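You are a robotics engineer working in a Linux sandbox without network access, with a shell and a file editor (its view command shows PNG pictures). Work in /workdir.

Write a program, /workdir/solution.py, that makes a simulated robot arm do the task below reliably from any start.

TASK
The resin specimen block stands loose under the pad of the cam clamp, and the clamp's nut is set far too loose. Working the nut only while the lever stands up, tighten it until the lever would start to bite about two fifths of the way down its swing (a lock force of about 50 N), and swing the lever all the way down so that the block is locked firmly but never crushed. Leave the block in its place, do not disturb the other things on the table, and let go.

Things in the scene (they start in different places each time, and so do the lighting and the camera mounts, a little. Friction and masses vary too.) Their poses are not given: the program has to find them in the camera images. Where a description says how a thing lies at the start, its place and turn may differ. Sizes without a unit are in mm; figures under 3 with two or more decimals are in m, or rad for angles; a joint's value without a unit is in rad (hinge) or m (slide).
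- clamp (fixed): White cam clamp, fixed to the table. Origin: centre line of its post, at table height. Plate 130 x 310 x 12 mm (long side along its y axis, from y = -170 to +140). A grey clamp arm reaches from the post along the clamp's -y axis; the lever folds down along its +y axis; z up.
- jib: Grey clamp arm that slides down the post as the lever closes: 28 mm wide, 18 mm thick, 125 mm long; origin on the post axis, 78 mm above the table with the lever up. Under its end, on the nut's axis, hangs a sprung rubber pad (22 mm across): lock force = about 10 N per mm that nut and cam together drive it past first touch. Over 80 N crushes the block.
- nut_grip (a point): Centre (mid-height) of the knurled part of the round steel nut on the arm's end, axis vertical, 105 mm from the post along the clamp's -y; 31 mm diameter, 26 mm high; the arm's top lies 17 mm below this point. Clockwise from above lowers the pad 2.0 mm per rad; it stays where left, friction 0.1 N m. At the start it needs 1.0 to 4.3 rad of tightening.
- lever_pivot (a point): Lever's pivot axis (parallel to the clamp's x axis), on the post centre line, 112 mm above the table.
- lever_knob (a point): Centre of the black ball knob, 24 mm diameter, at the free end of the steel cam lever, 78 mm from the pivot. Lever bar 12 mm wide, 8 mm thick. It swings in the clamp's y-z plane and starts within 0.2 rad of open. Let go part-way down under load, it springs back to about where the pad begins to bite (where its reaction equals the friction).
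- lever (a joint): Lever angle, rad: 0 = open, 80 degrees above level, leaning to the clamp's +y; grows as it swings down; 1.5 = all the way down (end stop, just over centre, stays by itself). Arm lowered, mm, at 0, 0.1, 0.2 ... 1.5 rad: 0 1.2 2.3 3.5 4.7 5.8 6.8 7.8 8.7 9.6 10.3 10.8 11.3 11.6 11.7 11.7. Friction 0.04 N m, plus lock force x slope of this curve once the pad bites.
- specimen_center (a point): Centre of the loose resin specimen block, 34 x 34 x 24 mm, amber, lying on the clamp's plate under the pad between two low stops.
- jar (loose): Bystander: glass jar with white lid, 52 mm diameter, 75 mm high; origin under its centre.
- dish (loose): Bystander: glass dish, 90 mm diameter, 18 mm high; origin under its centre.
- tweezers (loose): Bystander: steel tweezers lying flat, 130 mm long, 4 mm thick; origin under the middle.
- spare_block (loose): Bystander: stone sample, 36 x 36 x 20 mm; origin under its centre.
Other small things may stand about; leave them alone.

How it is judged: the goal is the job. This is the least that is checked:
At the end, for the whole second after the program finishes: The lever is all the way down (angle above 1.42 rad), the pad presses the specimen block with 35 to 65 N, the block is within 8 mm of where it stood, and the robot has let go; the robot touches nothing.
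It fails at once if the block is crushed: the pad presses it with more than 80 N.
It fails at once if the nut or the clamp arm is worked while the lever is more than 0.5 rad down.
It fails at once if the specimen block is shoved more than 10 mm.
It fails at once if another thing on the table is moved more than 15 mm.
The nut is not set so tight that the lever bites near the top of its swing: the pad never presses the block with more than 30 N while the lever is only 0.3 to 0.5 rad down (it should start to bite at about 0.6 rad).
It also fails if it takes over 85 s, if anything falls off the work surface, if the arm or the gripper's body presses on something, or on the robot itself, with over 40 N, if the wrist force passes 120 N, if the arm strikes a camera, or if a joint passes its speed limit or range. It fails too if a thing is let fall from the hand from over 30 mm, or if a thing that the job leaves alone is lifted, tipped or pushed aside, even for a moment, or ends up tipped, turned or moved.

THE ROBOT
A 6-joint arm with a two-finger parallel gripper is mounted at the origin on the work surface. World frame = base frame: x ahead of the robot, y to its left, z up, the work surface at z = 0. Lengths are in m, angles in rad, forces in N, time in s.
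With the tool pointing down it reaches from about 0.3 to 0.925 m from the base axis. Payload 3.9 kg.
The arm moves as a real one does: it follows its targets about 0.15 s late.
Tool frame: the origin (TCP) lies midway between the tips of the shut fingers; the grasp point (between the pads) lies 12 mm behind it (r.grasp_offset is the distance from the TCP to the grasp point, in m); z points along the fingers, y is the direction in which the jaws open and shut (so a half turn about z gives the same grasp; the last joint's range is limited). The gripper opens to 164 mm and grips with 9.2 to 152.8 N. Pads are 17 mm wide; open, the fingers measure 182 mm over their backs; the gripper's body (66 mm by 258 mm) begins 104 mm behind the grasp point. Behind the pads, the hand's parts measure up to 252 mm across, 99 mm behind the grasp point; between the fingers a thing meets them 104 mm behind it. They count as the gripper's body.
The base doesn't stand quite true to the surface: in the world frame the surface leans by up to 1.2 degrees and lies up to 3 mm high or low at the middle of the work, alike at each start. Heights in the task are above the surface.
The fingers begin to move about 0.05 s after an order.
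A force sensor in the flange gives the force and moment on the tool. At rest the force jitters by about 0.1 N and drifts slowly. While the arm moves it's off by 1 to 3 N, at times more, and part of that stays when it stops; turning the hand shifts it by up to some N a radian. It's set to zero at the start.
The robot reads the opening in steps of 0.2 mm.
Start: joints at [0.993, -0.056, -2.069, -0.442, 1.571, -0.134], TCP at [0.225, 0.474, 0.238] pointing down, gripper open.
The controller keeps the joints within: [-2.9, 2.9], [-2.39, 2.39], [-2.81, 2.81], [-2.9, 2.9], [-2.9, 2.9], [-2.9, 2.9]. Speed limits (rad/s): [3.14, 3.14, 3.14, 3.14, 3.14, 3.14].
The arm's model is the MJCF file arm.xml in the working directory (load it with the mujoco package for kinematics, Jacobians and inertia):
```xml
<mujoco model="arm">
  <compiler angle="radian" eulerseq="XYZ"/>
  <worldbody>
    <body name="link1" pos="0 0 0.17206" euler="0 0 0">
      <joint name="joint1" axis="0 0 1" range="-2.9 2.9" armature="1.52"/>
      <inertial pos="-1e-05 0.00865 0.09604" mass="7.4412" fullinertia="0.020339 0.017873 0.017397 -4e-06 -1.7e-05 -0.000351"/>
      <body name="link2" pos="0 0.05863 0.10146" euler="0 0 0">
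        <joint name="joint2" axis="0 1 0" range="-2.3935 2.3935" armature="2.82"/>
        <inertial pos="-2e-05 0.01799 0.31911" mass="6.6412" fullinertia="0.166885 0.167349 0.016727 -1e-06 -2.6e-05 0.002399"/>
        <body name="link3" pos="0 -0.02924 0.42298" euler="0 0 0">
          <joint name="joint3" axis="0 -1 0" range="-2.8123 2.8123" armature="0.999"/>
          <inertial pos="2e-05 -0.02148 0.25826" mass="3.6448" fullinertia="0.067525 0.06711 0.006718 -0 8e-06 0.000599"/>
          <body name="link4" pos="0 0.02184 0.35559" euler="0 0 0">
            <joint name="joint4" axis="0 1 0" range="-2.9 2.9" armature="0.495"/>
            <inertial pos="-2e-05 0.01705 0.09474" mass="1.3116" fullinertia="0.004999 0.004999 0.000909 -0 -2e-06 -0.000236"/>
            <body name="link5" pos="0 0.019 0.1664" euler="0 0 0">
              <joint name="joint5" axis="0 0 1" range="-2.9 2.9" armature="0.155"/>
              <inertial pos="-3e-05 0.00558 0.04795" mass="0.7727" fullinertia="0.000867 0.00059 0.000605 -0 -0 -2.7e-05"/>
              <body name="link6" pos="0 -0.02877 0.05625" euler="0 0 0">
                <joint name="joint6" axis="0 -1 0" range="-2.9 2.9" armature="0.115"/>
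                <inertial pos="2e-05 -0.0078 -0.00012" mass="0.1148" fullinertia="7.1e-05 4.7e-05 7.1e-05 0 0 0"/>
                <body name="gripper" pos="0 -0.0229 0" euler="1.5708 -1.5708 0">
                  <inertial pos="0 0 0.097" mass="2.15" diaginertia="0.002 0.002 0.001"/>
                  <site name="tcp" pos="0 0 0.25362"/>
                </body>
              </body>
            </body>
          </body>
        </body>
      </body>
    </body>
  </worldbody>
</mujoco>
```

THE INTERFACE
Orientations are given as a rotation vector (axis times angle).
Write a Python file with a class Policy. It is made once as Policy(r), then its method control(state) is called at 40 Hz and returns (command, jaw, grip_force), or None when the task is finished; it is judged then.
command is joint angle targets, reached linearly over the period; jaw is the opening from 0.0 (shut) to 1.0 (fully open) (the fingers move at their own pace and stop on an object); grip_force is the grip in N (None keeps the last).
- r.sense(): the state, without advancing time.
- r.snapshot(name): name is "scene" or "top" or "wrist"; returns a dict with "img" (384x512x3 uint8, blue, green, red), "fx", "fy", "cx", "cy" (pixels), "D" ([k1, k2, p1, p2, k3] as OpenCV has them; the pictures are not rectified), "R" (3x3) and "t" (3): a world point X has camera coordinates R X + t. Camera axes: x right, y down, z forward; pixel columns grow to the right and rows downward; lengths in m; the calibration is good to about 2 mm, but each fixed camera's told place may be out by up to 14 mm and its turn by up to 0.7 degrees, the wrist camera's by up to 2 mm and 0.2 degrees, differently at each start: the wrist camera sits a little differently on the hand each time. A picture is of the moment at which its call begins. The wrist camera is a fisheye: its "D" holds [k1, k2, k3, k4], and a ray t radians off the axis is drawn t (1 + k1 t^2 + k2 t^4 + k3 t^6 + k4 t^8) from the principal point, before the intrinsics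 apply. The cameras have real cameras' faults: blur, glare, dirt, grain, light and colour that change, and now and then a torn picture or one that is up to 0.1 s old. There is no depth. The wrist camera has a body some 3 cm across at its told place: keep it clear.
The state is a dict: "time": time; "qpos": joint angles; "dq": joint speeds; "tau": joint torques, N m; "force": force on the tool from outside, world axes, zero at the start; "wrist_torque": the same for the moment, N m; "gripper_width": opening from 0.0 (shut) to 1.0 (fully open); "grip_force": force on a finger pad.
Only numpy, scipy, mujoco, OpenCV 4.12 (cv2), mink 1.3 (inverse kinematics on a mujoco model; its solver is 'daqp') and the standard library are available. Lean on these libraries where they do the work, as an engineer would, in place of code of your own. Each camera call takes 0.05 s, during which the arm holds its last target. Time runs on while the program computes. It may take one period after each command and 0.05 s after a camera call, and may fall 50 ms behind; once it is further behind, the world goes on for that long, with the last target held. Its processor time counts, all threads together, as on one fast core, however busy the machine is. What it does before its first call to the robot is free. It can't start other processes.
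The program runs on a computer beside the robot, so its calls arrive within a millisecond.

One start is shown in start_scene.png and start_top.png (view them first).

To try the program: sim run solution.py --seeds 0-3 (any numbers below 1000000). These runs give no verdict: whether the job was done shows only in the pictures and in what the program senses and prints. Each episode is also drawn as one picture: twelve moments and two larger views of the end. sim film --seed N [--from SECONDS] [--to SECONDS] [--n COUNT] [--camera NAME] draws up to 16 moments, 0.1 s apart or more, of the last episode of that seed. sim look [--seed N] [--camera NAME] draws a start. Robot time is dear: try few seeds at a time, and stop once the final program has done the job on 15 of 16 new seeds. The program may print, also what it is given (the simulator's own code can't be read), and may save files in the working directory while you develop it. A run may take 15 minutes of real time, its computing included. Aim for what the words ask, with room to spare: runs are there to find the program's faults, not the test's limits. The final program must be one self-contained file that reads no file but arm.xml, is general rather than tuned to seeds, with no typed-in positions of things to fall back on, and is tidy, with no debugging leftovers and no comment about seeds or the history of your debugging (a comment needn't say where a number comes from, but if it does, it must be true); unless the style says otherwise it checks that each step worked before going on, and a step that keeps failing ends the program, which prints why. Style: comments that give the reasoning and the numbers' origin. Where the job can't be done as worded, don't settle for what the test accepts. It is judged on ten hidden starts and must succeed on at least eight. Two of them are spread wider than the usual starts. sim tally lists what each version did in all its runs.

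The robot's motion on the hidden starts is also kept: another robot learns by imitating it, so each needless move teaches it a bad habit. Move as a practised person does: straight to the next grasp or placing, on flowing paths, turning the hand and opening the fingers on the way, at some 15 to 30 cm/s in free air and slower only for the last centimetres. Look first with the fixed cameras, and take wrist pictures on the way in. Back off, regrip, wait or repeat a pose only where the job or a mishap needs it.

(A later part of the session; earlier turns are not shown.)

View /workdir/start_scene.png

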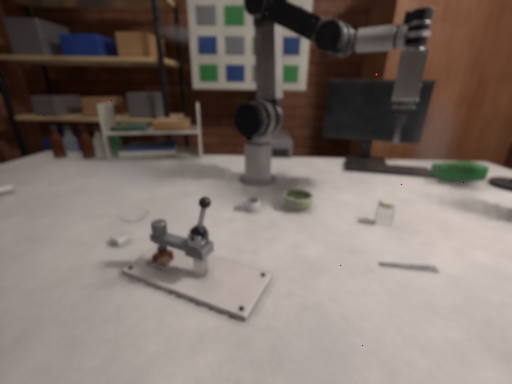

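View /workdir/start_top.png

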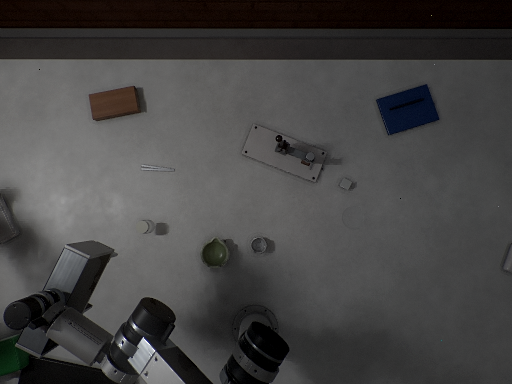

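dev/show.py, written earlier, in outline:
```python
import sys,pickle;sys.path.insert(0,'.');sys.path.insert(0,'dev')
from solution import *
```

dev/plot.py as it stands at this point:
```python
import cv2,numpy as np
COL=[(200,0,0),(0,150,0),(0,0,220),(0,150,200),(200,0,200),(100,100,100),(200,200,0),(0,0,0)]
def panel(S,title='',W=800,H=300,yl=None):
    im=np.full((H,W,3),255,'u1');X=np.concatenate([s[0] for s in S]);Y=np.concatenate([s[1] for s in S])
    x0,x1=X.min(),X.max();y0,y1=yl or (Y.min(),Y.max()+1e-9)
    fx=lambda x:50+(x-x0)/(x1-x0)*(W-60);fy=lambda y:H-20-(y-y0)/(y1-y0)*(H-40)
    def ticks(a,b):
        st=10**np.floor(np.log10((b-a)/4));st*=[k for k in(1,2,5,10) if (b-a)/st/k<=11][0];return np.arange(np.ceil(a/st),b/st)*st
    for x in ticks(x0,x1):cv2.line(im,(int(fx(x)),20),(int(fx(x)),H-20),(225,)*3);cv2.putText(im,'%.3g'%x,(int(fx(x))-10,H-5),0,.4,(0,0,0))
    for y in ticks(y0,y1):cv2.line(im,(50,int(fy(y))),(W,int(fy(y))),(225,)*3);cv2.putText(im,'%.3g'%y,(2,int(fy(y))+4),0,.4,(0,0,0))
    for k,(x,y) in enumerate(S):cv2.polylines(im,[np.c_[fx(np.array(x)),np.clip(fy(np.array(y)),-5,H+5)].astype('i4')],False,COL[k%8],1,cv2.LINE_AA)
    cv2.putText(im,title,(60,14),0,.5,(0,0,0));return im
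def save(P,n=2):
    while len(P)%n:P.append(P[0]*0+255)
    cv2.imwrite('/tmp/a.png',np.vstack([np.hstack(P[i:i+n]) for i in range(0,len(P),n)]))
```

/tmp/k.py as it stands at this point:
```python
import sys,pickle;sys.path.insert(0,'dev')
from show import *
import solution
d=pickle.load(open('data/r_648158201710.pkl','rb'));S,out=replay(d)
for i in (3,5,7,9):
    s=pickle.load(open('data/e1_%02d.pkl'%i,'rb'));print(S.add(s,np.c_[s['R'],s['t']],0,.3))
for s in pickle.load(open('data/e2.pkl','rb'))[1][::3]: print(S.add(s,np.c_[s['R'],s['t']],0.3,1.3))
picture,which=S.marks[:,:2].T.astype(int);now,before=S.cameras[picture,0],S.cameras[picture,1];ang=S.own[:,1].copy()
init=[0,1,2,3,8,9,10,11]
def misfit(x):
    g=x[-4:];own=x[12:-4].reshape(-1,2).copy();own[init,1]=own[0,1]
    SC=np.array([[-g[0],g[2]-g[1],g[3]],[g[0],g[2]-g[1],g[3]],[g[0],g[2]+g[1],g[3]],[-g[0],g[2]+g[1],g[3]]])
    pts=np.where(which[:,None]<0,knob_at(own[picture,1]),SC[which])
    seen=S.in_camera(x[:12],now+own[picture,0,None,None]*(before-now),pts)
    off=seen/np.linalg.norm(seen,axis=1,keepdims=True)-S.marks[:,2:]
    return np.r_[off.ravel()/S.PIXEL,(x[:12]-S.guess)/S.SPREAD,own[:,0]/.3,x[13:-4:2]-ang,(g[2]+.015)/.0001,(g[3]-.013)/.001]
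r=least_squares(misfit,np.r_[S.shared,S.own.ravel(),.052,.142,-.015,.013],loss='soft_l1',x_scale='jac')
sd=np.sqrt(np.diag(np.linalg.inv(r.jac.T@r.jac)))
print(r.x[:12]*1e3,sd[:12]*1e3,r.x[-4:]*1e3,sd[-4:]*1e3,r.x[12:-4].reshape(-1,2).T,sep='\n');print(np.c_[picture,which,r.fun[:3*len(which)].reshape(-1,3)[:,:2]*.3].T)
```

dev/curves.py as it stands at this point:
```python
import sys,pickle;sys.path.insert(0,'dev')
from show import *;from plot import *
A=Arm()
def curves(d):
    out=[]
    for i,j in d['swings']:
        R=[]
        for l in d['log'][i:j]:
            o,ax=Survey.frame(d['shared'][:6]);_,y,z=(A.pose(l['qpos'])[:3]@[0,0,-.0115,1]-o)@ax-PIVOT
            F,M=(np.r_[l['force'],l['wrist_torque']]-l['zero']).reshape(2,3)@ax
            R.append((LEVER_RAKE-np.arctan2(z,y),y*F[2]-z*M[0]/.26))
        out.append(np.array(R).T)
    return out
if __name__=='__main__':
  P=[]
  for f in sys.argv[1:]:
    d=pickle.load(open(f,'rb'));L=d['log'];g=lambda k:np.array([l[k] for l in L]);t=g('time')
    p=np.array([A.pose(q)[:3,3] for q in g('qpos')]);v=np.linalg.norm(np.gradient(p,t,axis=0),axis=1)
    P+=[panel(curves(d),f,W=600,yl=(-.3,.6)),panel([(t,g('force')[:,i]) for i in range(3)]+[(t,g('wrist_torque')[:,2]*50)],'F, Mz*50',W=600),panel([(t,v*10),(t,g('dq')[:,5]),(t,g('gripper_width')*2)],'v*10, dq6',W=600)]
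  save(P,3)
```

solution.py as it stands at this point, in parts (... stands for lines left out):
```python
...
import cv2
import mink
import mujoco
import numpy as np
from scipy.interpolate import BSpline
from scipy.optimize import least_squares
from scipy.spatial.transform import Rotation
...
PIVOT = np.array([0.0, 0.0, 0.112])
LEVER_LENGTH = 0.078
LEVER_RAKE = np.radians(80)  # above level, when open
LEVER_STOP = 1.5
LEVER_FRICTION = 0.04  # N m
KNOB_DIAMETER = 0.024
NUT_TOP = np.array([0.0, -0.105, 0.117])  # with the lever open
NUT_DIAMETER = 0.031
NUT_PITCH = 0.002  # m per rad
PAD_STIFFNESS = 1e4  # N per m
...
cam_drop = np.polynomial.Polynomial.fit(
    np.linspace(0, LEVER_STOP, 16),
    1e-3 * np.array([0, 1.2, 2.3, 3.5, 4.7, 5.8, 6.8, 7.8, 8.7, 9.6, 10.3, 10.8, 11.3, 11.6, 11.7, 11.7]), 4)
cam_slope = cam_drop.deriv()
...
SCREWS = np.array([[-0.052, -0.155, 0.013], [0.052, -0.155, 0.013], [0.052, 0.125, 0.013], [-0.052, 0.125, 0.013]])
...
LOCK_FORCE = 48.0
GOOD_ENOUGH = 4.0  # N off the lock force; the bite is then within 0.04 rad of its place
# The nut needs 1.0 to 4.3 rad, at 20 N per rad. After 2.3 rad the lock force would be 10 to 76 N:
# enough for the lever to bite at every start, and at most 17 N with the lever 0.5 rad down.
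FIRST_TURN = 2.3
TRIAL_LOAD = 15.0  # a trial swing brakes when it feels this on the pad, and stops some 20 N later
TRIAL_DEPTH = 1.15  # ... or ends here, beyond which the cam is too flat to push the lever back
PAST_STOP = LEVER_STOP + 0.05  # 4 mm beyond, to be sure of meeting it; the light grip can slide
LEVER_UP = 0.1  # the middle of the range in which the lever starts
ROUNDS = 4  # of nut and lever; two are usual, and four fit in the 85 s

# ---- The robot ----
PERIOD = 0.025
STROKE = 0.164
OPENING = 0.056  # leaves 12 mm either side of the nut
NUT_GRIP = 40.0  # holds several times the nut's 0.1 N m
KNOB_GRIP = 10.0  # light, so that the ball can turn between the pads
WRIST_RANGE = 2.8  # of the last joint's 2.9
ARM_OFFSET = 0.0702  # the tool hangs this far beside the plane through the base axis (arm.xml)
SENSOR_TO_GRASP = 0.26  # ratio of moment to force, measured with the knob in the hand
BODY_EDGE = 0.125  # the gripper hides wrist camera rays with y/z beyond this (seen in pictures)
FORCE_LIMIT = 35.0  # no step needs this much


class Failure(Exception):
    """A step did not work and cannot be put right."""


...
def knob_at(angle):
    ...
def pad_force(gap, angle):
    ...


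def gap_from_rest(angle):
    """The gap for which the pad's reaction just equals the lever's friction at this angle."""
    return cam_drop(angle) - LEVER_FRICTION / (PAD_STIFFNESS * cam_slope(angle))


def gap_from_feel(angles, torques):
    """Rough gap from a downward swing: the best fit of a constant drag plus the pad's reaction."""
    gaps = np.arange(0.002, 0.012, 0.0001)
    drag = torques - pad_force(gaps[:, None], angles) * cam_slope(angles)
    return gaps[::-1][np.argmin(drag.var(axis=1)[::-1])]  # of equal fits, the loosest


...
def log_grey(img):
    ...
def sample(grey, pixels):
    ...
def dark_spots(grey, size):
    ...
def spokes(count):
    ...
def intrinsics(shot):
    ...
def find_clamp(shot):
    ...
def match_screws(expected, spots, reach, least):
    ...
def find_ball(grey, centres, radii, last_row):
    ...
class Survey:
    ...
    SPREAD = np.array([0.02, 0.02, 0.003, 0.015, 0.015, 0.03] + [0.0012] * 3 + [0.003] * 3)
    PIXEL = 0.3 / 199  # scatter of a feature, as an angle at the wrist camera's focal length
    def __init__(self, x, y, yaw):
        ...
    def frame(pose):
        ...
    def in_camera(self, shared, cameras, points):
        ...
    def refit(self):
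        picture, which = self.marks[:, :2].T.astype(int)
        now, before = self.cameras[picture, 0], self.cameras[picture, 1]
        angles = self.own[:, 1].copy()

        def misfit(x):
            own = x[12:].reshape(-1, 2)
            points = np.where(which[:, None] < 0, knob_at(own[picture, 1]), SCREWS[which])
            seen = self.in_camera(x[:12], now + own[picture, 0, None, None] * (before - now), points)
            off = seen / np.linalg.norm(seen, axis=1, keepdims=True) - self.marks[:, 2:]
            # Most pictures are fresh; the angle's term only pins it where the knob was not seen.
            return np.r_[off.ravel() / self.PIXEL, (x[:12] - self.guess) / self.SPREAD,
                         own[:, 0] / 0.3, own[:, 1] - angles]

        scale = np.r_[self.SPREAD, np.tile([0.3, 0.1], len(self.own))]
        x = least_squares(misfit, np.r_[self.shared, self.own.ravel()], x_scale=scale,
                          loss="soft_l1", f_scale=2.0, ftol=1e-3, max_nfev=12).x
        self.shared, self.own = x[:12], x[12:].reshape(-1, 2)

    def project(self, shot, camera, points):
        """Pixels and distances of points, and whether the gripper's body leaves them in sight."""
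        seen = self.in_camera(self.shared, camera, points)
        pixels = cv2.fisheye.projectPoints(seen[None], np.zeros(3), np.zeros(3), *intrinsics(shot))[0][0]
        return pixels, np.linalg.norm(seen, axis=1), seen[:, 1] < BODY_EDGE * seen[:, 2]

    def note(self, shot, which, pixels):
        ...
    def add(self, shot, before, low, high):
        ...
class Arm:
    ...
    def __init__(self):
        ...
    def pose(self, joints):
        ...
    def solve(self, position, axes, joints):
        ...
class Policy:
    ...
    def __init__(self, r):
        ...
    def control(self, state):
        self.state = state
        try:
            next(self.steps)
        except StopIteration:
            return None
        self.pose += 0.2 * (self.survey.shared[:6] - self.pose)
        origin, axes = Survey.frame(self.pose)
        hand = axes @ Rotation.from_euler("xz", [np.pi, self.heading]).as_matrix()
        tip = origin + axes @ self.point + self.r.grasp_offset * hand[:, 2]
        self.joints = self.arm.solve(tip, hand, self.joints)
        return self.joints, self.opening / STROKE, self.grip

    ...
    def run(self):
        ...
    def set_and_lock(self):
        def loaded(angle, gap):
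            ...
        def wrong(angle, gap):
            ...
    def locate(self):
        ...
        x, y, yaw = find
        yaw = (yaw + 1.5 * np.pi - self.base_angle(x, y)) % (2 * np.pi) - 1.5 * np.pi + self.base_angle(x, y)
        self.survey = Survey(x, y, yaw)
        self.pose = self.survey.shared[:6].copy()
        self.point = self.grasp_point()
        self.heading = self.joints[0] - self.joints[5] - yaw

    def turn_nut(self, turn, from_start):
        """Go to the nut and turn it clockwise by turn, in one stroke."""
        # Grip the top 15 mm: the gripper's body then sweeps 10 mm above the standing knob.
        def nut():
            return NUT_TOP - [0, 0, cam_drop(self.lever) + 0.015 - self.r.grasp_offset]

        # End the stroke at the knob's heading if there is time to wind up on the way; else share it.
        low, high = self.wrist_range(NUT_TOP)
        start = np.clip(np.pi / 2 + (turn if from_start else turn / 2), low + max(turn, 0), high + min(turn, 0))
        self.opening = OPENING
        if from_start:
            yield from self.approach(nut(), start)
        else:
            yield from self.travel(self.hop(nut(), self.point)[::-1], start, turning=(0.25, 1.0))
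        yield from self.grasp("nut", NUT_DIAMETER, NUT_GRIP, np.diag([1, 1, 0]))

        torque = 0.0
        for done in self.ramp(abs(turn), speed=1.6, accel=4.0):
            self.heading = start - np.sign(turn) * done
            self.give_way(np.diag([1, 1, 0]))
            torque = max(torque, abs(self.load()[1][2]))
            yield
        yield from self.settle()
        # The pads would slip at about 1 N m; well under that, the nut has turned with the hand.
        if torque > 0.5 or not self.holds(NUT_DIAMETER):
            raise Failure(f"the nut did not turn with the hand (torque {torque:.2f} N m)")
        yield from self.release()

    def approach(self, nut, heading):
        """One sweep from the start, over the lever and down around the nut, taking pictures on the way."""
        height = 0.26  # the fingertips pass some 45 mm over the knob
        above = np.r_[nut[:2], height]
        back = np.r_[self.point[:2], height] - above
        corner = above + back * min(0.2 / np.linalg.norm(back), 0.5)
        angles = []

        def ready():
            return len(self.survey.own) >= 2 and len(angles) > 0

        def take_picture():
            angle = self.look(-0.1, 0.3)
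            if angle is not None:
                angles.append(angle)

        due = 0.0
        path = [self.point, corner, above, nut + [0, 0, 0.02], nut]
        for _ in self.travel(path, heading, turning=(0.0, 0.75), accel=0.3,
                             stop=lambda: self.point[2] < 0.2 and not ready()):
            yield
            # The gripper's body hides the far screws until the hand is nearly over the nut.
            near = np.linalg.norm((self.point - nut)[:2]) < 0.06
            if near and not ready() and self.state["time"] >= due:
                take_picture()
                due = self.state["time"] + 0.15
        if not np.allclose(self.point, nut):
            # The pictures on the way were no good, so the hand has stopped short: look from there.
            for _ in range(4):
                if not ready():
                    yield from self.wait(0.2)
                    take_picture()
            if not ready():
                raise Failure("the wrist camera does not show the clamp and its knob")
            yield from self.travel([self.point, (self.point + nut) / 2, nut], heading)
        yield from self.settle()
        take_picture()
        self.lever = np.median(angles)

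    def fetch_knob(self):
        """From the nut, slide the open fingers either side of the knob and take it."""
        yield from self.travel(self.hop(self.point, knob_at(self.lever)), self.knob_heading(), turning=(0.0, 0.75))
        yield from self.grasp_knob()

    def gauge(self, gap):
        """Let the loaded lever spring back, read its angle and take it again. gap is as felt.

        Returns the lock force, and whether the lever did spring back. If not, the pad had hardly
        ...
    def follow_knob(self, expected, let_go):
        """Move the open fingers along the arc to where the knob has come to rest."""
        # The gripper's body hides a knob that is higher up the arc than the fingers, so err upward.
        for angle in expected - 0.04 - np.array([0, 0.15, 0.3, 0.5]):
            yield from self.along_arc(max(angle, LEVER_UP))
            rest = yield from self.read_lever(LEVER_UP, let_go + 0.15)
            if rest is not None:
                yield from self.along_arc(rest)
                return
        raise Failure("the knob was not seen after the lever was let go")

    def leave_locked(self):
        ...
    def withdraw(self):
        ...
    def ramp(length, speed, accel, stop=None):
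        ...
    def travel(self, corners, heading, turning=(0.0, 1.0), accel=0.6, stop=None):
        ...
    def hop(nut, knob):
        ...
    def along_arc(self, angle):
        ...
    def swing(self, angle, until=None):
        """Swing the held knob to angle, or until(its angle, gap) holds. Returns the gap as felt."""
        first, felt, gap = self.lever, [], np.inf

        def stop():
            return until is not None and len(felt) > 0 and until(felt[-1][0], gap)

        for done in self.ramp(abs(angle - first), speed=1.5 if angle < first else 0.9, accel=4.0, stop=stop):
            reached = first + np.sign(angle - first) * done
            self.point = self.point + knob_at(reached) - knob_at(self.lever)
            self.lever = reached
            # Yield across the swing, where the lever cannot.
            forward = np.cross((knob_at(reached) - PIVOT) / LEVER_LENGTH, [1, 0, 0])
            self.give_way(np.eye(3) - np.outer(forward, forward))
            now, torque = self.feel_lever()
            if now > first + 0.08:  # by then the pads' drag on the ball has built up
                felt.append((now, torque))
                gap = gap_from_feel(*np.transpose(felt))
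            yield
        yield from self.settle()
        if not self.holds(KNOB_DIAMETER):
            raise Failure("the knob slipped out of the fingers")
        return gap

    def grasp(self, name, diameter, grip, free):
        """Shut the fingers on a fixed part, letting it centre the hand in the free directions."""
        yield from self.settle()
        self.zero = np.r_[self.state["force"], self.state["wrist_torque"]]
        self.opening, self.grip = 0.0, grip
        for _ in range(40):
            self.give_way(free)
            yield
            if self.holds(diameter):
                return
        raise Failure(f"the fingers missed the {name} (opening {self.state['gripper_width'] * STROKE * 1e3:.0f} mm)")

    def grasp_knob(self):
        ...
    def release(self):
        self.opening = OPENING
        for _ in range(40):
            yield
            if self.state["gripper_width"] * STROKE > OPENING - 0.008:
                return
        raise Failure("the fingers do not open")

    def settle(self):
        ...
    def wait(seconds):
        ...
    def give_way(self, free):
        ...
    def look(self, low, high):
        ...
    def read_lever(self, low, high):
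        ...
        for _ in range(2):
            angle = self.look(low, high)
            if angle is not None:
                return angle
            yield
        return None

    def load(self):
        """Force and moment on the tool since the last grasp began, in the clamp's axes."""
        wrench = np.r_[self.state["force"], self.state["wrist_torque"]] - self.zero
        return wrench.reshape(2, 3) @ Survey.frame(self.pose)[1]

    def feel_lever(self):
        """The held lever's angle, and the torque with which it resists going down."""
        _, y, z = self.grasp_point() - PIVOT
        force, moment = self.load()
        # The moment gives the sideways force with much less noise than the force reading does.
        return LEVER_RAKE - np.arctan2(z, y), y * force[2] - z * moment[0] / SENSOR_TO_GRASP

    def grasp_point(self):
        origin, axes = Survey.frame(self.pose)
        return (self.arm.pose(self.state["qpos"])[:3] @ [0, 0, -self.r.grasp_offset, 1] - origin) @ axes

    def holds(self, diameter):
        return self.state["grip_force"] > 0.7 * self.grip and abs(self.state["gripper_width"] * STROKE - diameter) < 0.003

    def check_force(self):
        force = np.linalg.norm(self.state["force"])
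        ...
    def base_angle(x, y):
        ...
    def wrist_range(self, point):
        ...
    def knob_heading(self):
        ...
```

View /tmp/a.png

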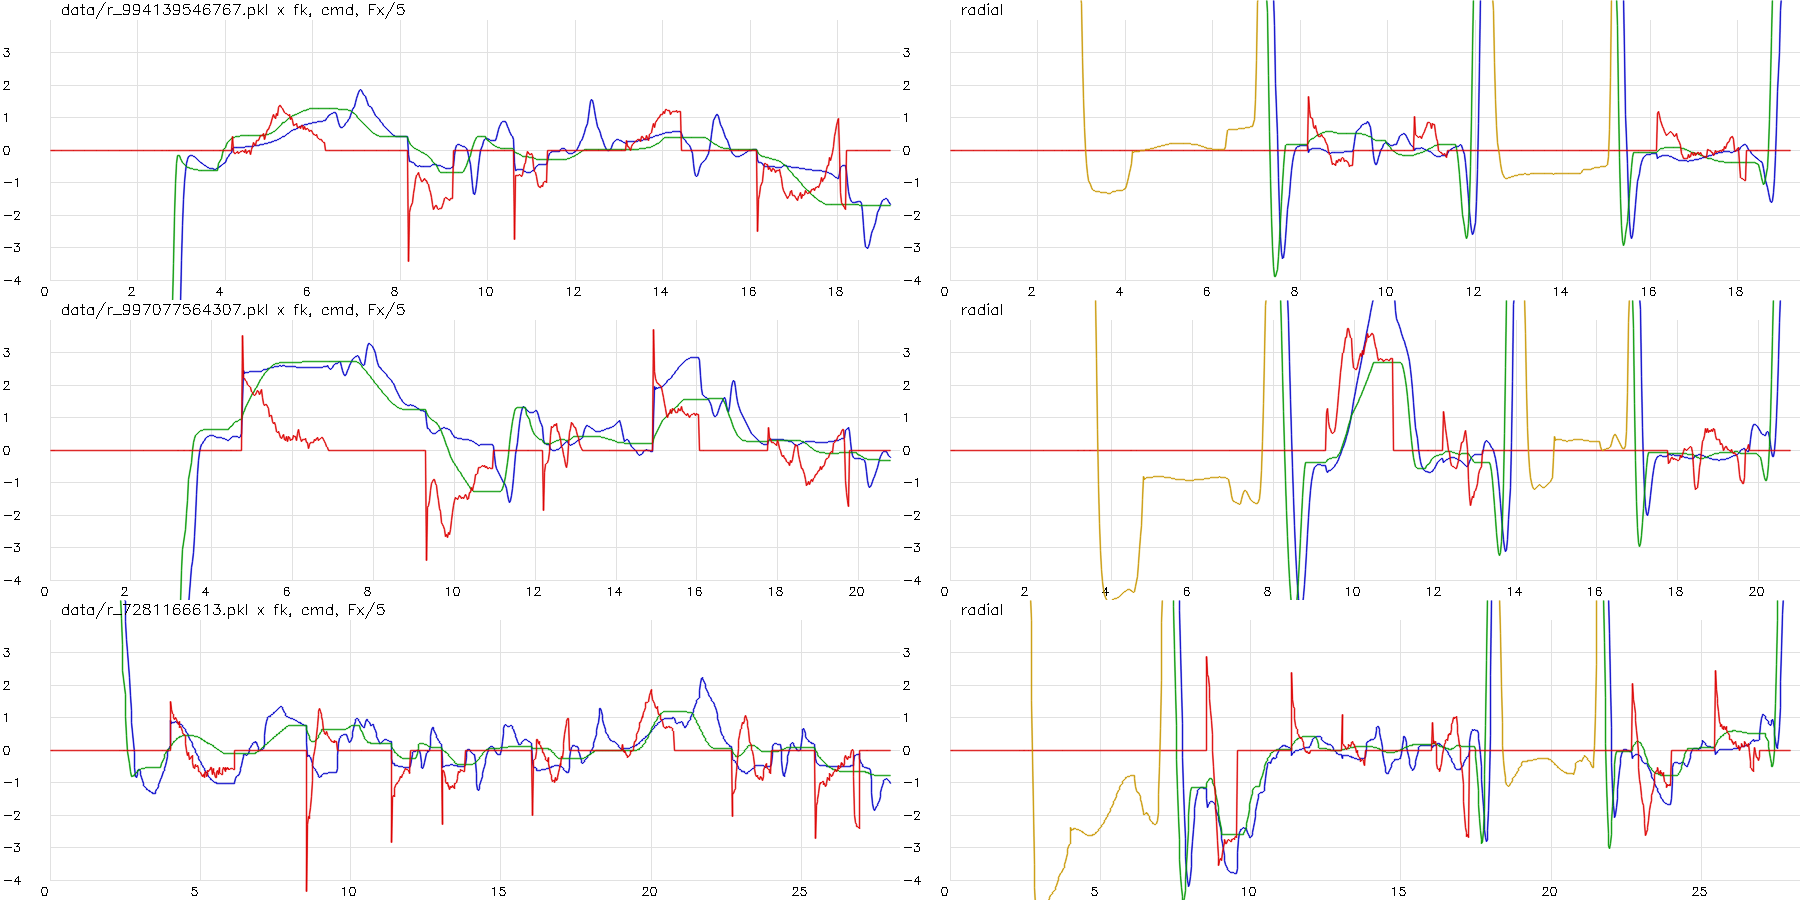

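```bash
cd /workdir; cat > /tmp/k.py <<'E'
import sys,pickle;sys.path.insert(0,'dev')
from show import *;from plot import *
A=Arm();P=[]
for f in sys.argv[1:]:
    d=pickle.load(open(f,'rb'));L=d['log'];o,ax=Survey.frame(d['shared'][:6]);t=np.array([l['time'] for l in L])
    fk=lambda q:(A.pose(q)[:3]@[0,0,-.0115,1]-o)@ax
    p=np.array([fk(l['qpos']) for l in L]);c=np.array([fk(l['cmd']) for l in L]);F=np.array([(l['force']-l['zero'][:3])@ax for l in L]);g=np.array([l['grip_force']>20 for l in L])
    e=np.flatnonzero(np.diff(g*1))
    for i,j in zip(e[::2],e[1::2]):
        m=slice(i-15,j+8);z0=p[i-2,2];P.append(panel([(t[m],(p[m,2]-z0)*1e3),(t[m],(c[m,2]-z0)*1e3),(t[m],F[m,2]/5),(t[m],g[m]*1.)],f+' z fk, cmd, Fz/5, grip',W=800,yl=(-2.5,2.5)))
save(P)
E
python /tmp/k.py $(grep -o 'data/r_.*pkl' /tmp/o | tail -3)
```

View /tmp/a.png

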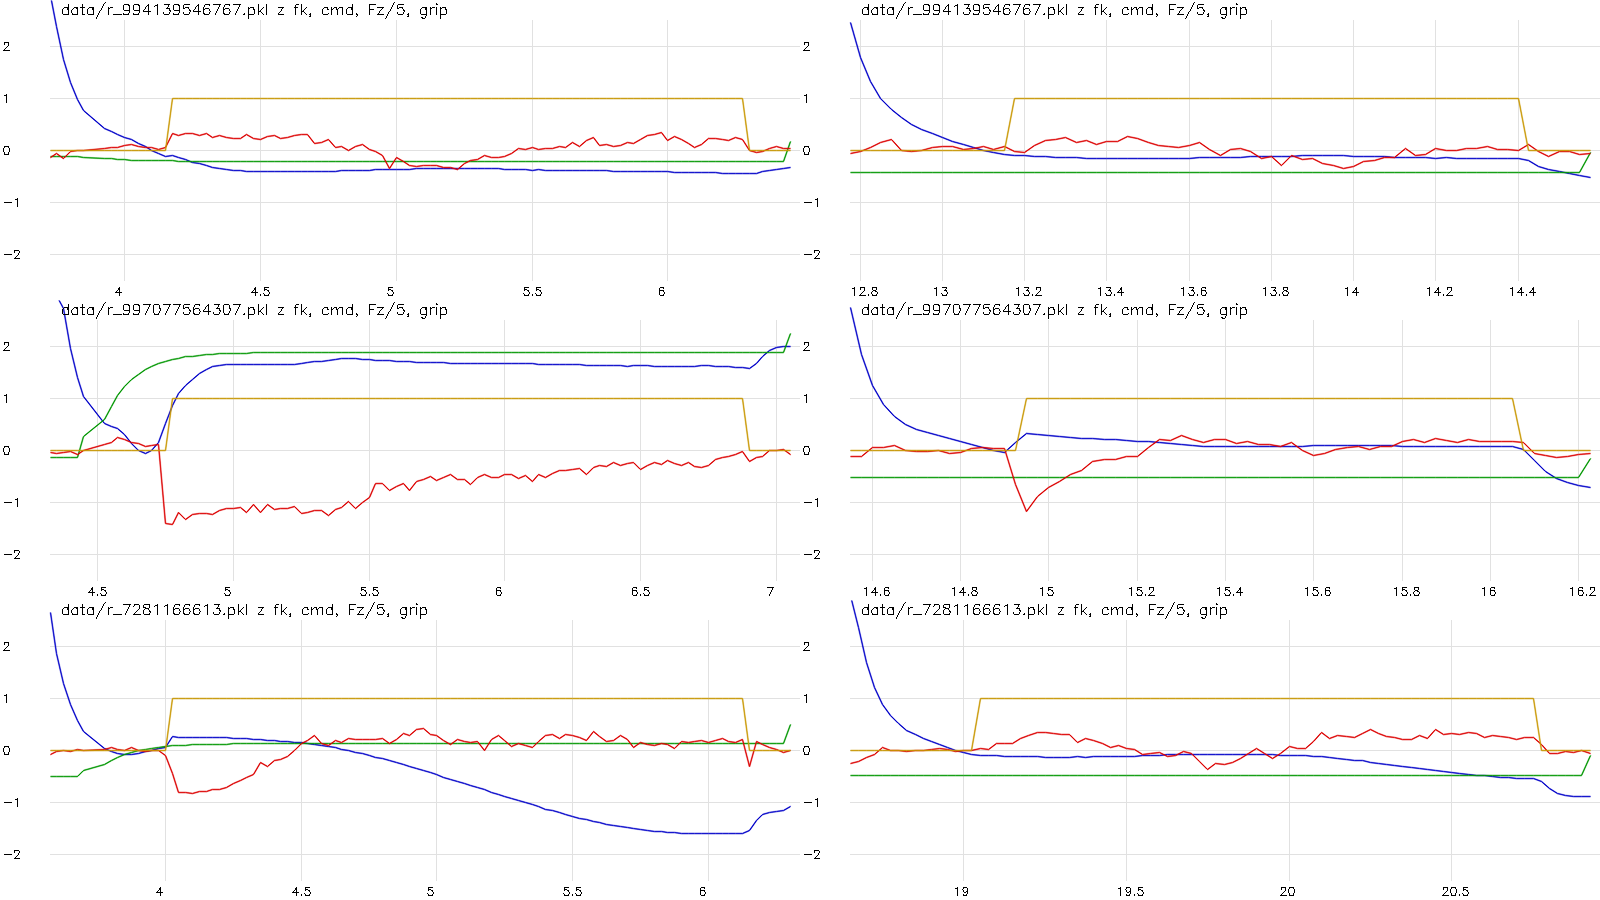

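```bash
cd /workdir; cat > dev/ed.py <<'E'
class Ed:
    def __init__(s,f='solution.py'): s.f=f;s.s=open(f).read()
    def rep(s,a,b):
        assert s.s.count(a)==1,(s.s.count(a),a);s.s=s.s.replace(a,b)
    def block(s,a,b,new):
        i=s.s.index(a);j=s.s.index(b,i);s.s=s.s[:i]+new+s.s[j:]
    def save(s): open(s.f,'w').write(s.s)
E
python - <<'E'
import sys;sys.path.insert(0,'dev')
from ed import Ed
e=Ed();rep,block=e.rep,e.block
rep("LEVER_STOP + 0.05  # 4 mm beyond,","LEVER_STOP + 0.035  # 3 mm beyond,")
block("def gap_from_feel","    drag =",'''def gap_from_feel(angles, torques, least):
    """Rough gap from a downward swing: the best fit of a constant drag plus the pad's reaction."""
    gaps = np.arange(min(least, cam_drop(LEVER_STOP)), 0.012, 0.0001)
''')
rep('''        first, felt, gap = self.lever, [], np.inf
''','''        first, felt, gap = self.lever, [], np.inf
        # A swing starts from where the lever rested, so the bite is not much above that; nor does
        # the first turn of the nut bring it above 0.3 rad.
        least = cam_drop(max(first - 0.05, 0.3))
''')
rep("gap_from_feel(*np.transpose(felt))","gap_from_feel(*np.transpose(felt), least)")
rep("own[:, 0] / 0.3,","own[:, 0] / 0.05,")
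rep("np.tile([0.3, 0.1]","np.tile([0.05, 0.1]")
rep('''        """Pixels and distances of points, and whether the gripper's body leaves them in sight."""''','''        """Pixels and distances of points, and whether the gripper leaves them in sight."""''')
rep('''        return pixels, np.linalg.norm(seen, axis=1), seen[:, 1] < BODY_EDGE * seen[:, 2]
''','''        x, y = (seen[:, :2] / seen[:, 2:]).T
        edge = np.where((FINGER_SPAN[0] < x) & (x < FINGER_SPAN[1]), FINGER_EDGE, BODY_EDGE)
        return pixels, np.linalg.norm(seen, axis=1), y < edge
''')
rep('''BODY_EDGE = 0.125  # the gripper hides wrist camera rays with y/z beyond this (seen in pictures)
''','''# What the hand hides from its camera, as slopes of rays read off pictures: the body all beyond a
# y/z of BODY_EDGE, the fingers all beyond FINGER_EDGE over a span of x/z.
BODY_EDGE, FINGER_EDGE, FINGER_SPAN = 0.125, 0.035, (-0.3, 0.15)
''')
rep('''        self.pose += 0.2 * (self.survey.shared[:6] - self.pose)
''','''        if self.opening > 0:  # while it grips, the part itself guides the hand
            self.pose += 0.2 * (self.survey.shared[:6] - self.pose)
''')
block("    def turn_nut","    def fetch_knob",'''    def turn_nut(self, turn, from_start):
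        """Go to the nut and turn it clockwise by turn, in one stroke."""
        # Grip the top 15 mm: the gripper's body then sweeps 10 mm above the standing knob.
        nut = NUT_TOP - [0, 0, cam_drop(self.lever) + 0.015 - self.r.grasp_offset]
        # Wind up on the way: the first time as far as still shows the camera the knob, later by half
        # the stroke, so that the way here and the way back share the turning.
        low, high = self.wrist_range(NUT_TOP)
        start = np.clip(2.6 if from_start else np.pi / 2 + turn / 2, low + max(turn, 0), high + min(turn, 0))
        self.opening = OPENING
        if from_start:
            yield from self.approach(nut, start)
        else:
            yield from self.travel(self.hop(nut, self.point)[::-1], start, turning=(0.25, 1.0))
        level = np.diag([1, 1, 0])
        yield from self.grasp("nut", NUT_DIAMETER, NUT_GRIP, level)

        # The nut rides on the clamp arm, so 1 mm up or down moves the lever by 0.09 rad. The robot's
        # joints creep by that much under the grip's side loads, so hold the measured height.
        height, torque = self.grasp_point()[2], 0.0
        for done in self.ramp(abs(turn), speed=1.6, accel=4.0):
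            self.heading = start - np.sign(turn) * done
            self.give_way(level)
            self.point[2] += 3.0 * PERIOD * (height - self.grasp_point()[2])
            torque = max(torque, abs(self.load()[1]))
            yield
        yield from self.settle()
        # The pads would slip at about 1 N m; well under that, the nut has turned with the hand.
        if torque > 0.6 or not self.holds(NUT_DIAMETER):
            raise Failure(f"the nut did not turn with the hand (torque {torque:.2f} N m)")
        self.lever = max(self.lever + (height - self.grasp_point()[2]) / cam_slope(self.lever), 0)
        yield from self.release()
        # A picture from this new heading also separates the camera's mounting error from the clamp's place.
        angle = self.look(-0.1, 0.45)
        if angle is not None:
            self.lever = angle

    def approach(self, nut, heading):
        """One sweep from the start, over the lever and down around the nut, taking pictures on the way."""
        above = np.r_[nut[:2], 0.26]  # the fingertips pass some 45 mm over the knob
        back = np.r_[self.point[:2], above[2]] - above
        corner = above + back * min(0.2 / np.linalg.norm(back), 0.5)
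        angles = []

        def take_picture():
            angle = self.look(-0.1, 0.3)
            if angle is not None:
                angles.append(angle)

        # The gripper's body hides the far screws until the hand is nearly over the nut. The last
        # picture, on the slow way down, is the least spoilt by motion.
        stations = [0.235, 0.21, 0.18, 0.15]
        for _ in self.travel([self.point, corner, above, nut + [0, 0, 0.02], nut], heading, turning=(0.0, 0.75),
                             accel=0.3, stop=lambda: self.point[2] < 0.175 and not angles):
            yield
            if stations and np.linalg.norm((self.point - nut)[:2]) < 0.06 and self.point[2] < stations[0]:
                stations.pop(0)
                if not angles or not stations:
                    take_picture()
        if not np.allclose(self.point, nut):
            # The pictures on the way were no good, so the hand has stopped short: look from there.
            for _ in range(4):
                yield from self.wait(0.2)
                take_picture()
                if angles:
                    break
            else:
                raise Failure("the wrist camera does not show the clamp and its knob")
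            yield from self.travel([self.point, (self.point + nut) / 2, nut], heading)
        self.lever = angles[-1]

''')
block("        for angle in expected - 0.04","        raise Failure(\"the knob was not seen after",'''        for angle in expected - np.array([0.02, 0.17, 0.32, 0.5, 0.7]):
            yield from self.along_arc(max(angle, LEVER_UP))
            rest = yield from self.read_lever(LEVER_UP, let_go + 0.15)
            if rest is not None:
                if abs(rest - self.lever) > 0.05:  # up to 4 mm off, the ball is still well on the pads
                    yield from self.along_arc(rest)
                self.lever = rest
                return
''')
block("    def load(self)","    def grasp_point",'''    def load(self):
        """Force on the fingertips and torque about the hand since the last grasp began.

        The level part of the force is taken from the moment, which is several times steadier.
        """
        wrench = np.r_[self.state["force"], self.state["wrist_torque"]] - self.zero
        force, moment = wrench.reshape(2, 3) @ Survey.frame(self.pose)[1]
        return np.array([-moment[1] / SENSOR_TO_GRASP, moment[0] / SENSOR_TO_GRASP, force[2]]), moment[2]

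    def feel_lever(self):
        """The held lever's angle, and the torque with which it resists going down."""
        lag = self.point - self.grasp_point()
        _, y, z = reach = knob_at(self.lever) - lag - PIVOT
        return LEVER_RAKE - np.arctan2(z, y), np.cross(reach, self.load()[0])[0]

''')
rep("        for _ in range(40):\n            self.give_way(free)\n            yield\n","        for _ in range(40):\n            yield\n            self.give_way(free)\n")
e.save()
E
cat solution.py dev/wrap.py > dev/t.py; sim run dev/t.py --seeds 11,28,61,53 | tee /tmp/o; python dev/curves.py $(grep -o 'data/r_.*pkl' /tmp/o)
```

View /tmp/a.png

```text
seed 11: ran (20.55 s)
  peaks (forces smoothed over 0.04 s; joint_speed as a share of its limit): {'wrist_N': 9.24, 'joint_speed': 0.64}
  printed:
      look t=2.95 0.116 marks 4 age [-0.] [598.2, -74.1, 1.6, -8.0, -11.6, -871.4] 47ms
      look t=3.40 0.118 marks 4 age [-0.01] [598.9, -73.5, 1.4, -4.2, -14.2, -869.3] 43ms
      look t=6.62 0.108 marks 3 age [-0.] [597.8, -72.4, 1.0, -4.0, -11.4, -869.5] 41ms
      nut 2.30 t=6.6 [-0.6 -1.1 -2.7]
      swing 0.11 -> 0.73 felt lock 70 offset [-0.1  0.   0. ] [-1.   0.1  0.2] end 0.72 0.29
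      look t=10.28 0.443 marks 3 age [0.] [597.3, -72.1, 1.1, -1.7, -13.0, -864.1] 42ms
    The lever rests at 0.44 rad: lock force 69 N
      swing 0.44 -> 0.10 felt lock 0 offset [-0.1 -1.7  1.2] [-0.6 -1.7  1.2] end 0.12 -0.13
      look t=14.65 0.153 marks 3 age [0.] [597.3, -71.9, 1.3, -1.4, -13.6, -862.8] 35ms
      nut -1.05 t=14.7 [ 0.4  0.2 -4.3]
      swing 0.15 -> 1.53 felt lock 44 offset [-0.  0.  0.] [-1.3  0.   0.2] end 1.51 0.64
      look t=18.43 1.504 marks 3 age [-0.] [597.2, -71.9, 1.3, -1.1, -13.6, -861.9] 36ms
    The lever is locked
    data/r_187691428299.pkl pose [597.2, -71.9, 1.3, -1.1, -13.6, -861.9, 0.7, 1.0, -0.0, -1.5, 0.1, 8.2]
seed 28: ran (20.37 s)
  peaks (forces smoothed over 0.04 s; joint_speed as a share of its limit): {'wrist_N': 14.41, 'joint_speed': 0.64}
  printed:
      look t=2.73 0.177 marks 4 age [-0.] [688.7, 174.1, 1.3, 3.5, -9.2, 100.6] 58ms
      look t=3.17 0.183 marks 4 age [-0.03] [689.9, 174.3, 1.4, 6.3, -10.0, 103.5] 33ms
      look t=6.38 0.174 marks 3 age [0.] [691.5, 174.4, 1.4, 1.3, -12.9, 103.1] 42ms
      nut 2.30 t=6.4 [ 2.7  1.4 -3.9]
      swing 0.17 -> 1.04 felt lock 40 offset [-0.2  0.   0. ] [-1.7  0.2  0.3] end 1.02 0.19
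      look t=10.32 0.756 marks 3 age [0.] [690.9, 174.3, 1.5, 1.6, -11.9, 109.1] 44ms
    The lever rests at 0.76 rad: lock force 38 N
      swing 0.76 -> 0.10 felt lock 0 offset [-0.2 -2.   2.6] [-0.9 -2.1  2.6] end 0.12 -0.09
      look t=14.53 0.165 marks 1 age [0.] [690.9, 174.3, 1.5, 1.8, -11.8, 109.4] 33ms
      nut 0.51 t=14.5 [ 0.1 -0.2 -4.1]
      swing 0.17 -> 1.53 felt lock 49 offset [-0.1  0.   0. ] [-0.7  0.4  0.2] end 1.52 0.66
      look t=18.25 1.538 marks 3 age [-0.] [690.9, 174.3, 1.5, 1.8, -11.9, 109.6] 38ms
    The lever is locked
    data/r_190431343443.pkl pose [690.9, 174.3, 1.5, 1.8, -11.9, 109.6, -0.6, -0.8, -0.4, 1.7, -1.2, 7.4]
seed 61: ran (24.57 s)
  peaks (forces smoothed over 0.04 s; joint_speed as a share of its limit): {'wrist_N': 21.36, 'joint_speed': 0.67}
  printed:
      look t=2.45 None marks 0 age [] [429.6, 90.8, 0.0, 0.0, 0.0, 637.3] 13ms
      look t=2.62 0.166 marks 4 age [0.01] [426.9, 97.4, -2.3, 3.3, -6.3, 638.3] 39ms
      look t=2.98 0.169 marks 4 age [-0.01] [427.3, 97.4, -2.0, 3.0, -7.8, 637.7] 38ms
      look t=6.20 None marks 2 age [-0.] [427.0, 98.8, -2.0, 2.3, -9.1, 638.2] 28ms
      nut 2.30 t=6.2 [ 0.5  0.1 -1.3]
      swing 0.18 -> 1.15 felt lock 20 offset [-0.2  0.   0. ] [-1.6  0.6  0.8] end 1.14 0.14
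      look t=10.68 1.12 marks 3 age [0.] [426.2, 98.3, -1.7, -0.4, -9.3, 645.8] 46ms
    The lever rests at 1.12 rad: lock force roughly 16 N
      swing 1.12 -> 0.10 felt lock 0 offset [-0.  0.  0.] [-0.2 -0.   0.2] end 0.12 -0.09
      look t=16.32 0.145 marks 4 age [0.] [426.3, 98.4, -1.3, -1.7, -11.5, 645.9] 33ms
      nut 1.62 t=16.3 [-0.1 -0.  -3.4]
      swing 0.14 -> 0.90 felt lock 53 offset [-0.  0.  0.] [-0.4  0.2  0.3] end 0.89 0.25
      look t=20.15 0.634 marks 3 age [-0.] [426.2, 98.3, -1.3, -1.8, -11.6, 646.8] 42ms
    The lever rests at 0.63 rad: lock force 49 N
      swing 0.63 -> 1.53 felt lock 48 offset [-0.  0.  0.] [-0.3  0.1  0.1] end 1.52 1.47
      look t=22.45 1.521 marks 3 age [-0.] [426.1, 98.3, -1.2, -1.8, -11.5, 646.8] 41ms
    The lever is locked
    data/r_194060497606.pkl pose [426.1, 98.3, -1.2, -1.8, -11.5, 646.8, -0.3, 0.4, 0.2, -0.9, -1.6, 8.1]
seed 53: ran (6.67 s)
  peaks (forces smoothed over 0.04 s; joint_speed as a share of its limit): {'wrist_N': 3.21, 'joint_speed': 0.5}
  printed:
      look t=2.98 None marks 0 age [] [441.0, -65.5, 0.0, 0.0, 0.0, 481.1] 15ms
      look t=3.15 None marks 0 age [] [441.0, -65.5, 0.0, 0.0, 0.0, 481.1] 14ms
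      look t=3.33 None marks 0 age [] [441.0, -65.5, 0.0, 0.0, 0.0, 481.1] 11ms
      look t=3.80 None marks 0 age [] [441.0, -65.5, 0.0, 0.0, 0.0, 481.1] 15ms
      look t=4.05 None marks 0 age [] [441.0, -65.5, 0.0, 0.0, 0.0, 481.1] 15ms
      look t=4.30 None marks 0 age [] [441.0, -65.5, 0.0, 0.0, 0.0, 481.1] 15ms
      look t=4.55 None marks 0 age [] [441.0, -65.5, 0.0, 0.0, 0.0, 481.1] 14ms
    Stopped: the wrist camera does not show the clamp and its knob
    data/r_173331687137.pkl pose [441.0, -65.5, 0.0, 0.0, 0.0, 481.1, 0.0, 0.0, 0.0, 0.0, 0.0, 0.0]
seed 11 drawn, picture: /workdir/pics/film_16_11.png
seed 28 drawn, picture: /workdir/pics/film_16_28.png
seed 53 drawn, picture: /workdir/pics/film_16_53.png
seed 61 drawn, picture: /workdir/pics/film_16_61.png
4 run
Traceback (most recent call last):
  File "/workdir/dev/curves.py", line 19, in <module>
    P+=[panel(curves(d),f,W=600,yl=(-.3,.6)),panel([(t,g('force')[:,i]) for i in range(3)]+[(t,g('wrist_torque')[:,2]*50)],'F, Mz*50',W=600),panel([(t,v*10),(t,g('dq')[:,5]),(t,g('gripper_width')*2)],'v*10, dq6',W=600)]
        ~~~~~^^^^^^^^^^^^^^^^^^^^^^^^^^^^^^^
  File "/workdir/dev/plot.py", line 4, in panel
    im=np.full((H,W,3),255,'u1');X=np.concatenate([s[0] for s in S]);Y=np.concatenate([s[1] for s in S])
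                                   ~~~~~~~~~~~~~~^^^^^^^^^^^^^^^^^^^
ValueError: need at least one array to concatenate
```

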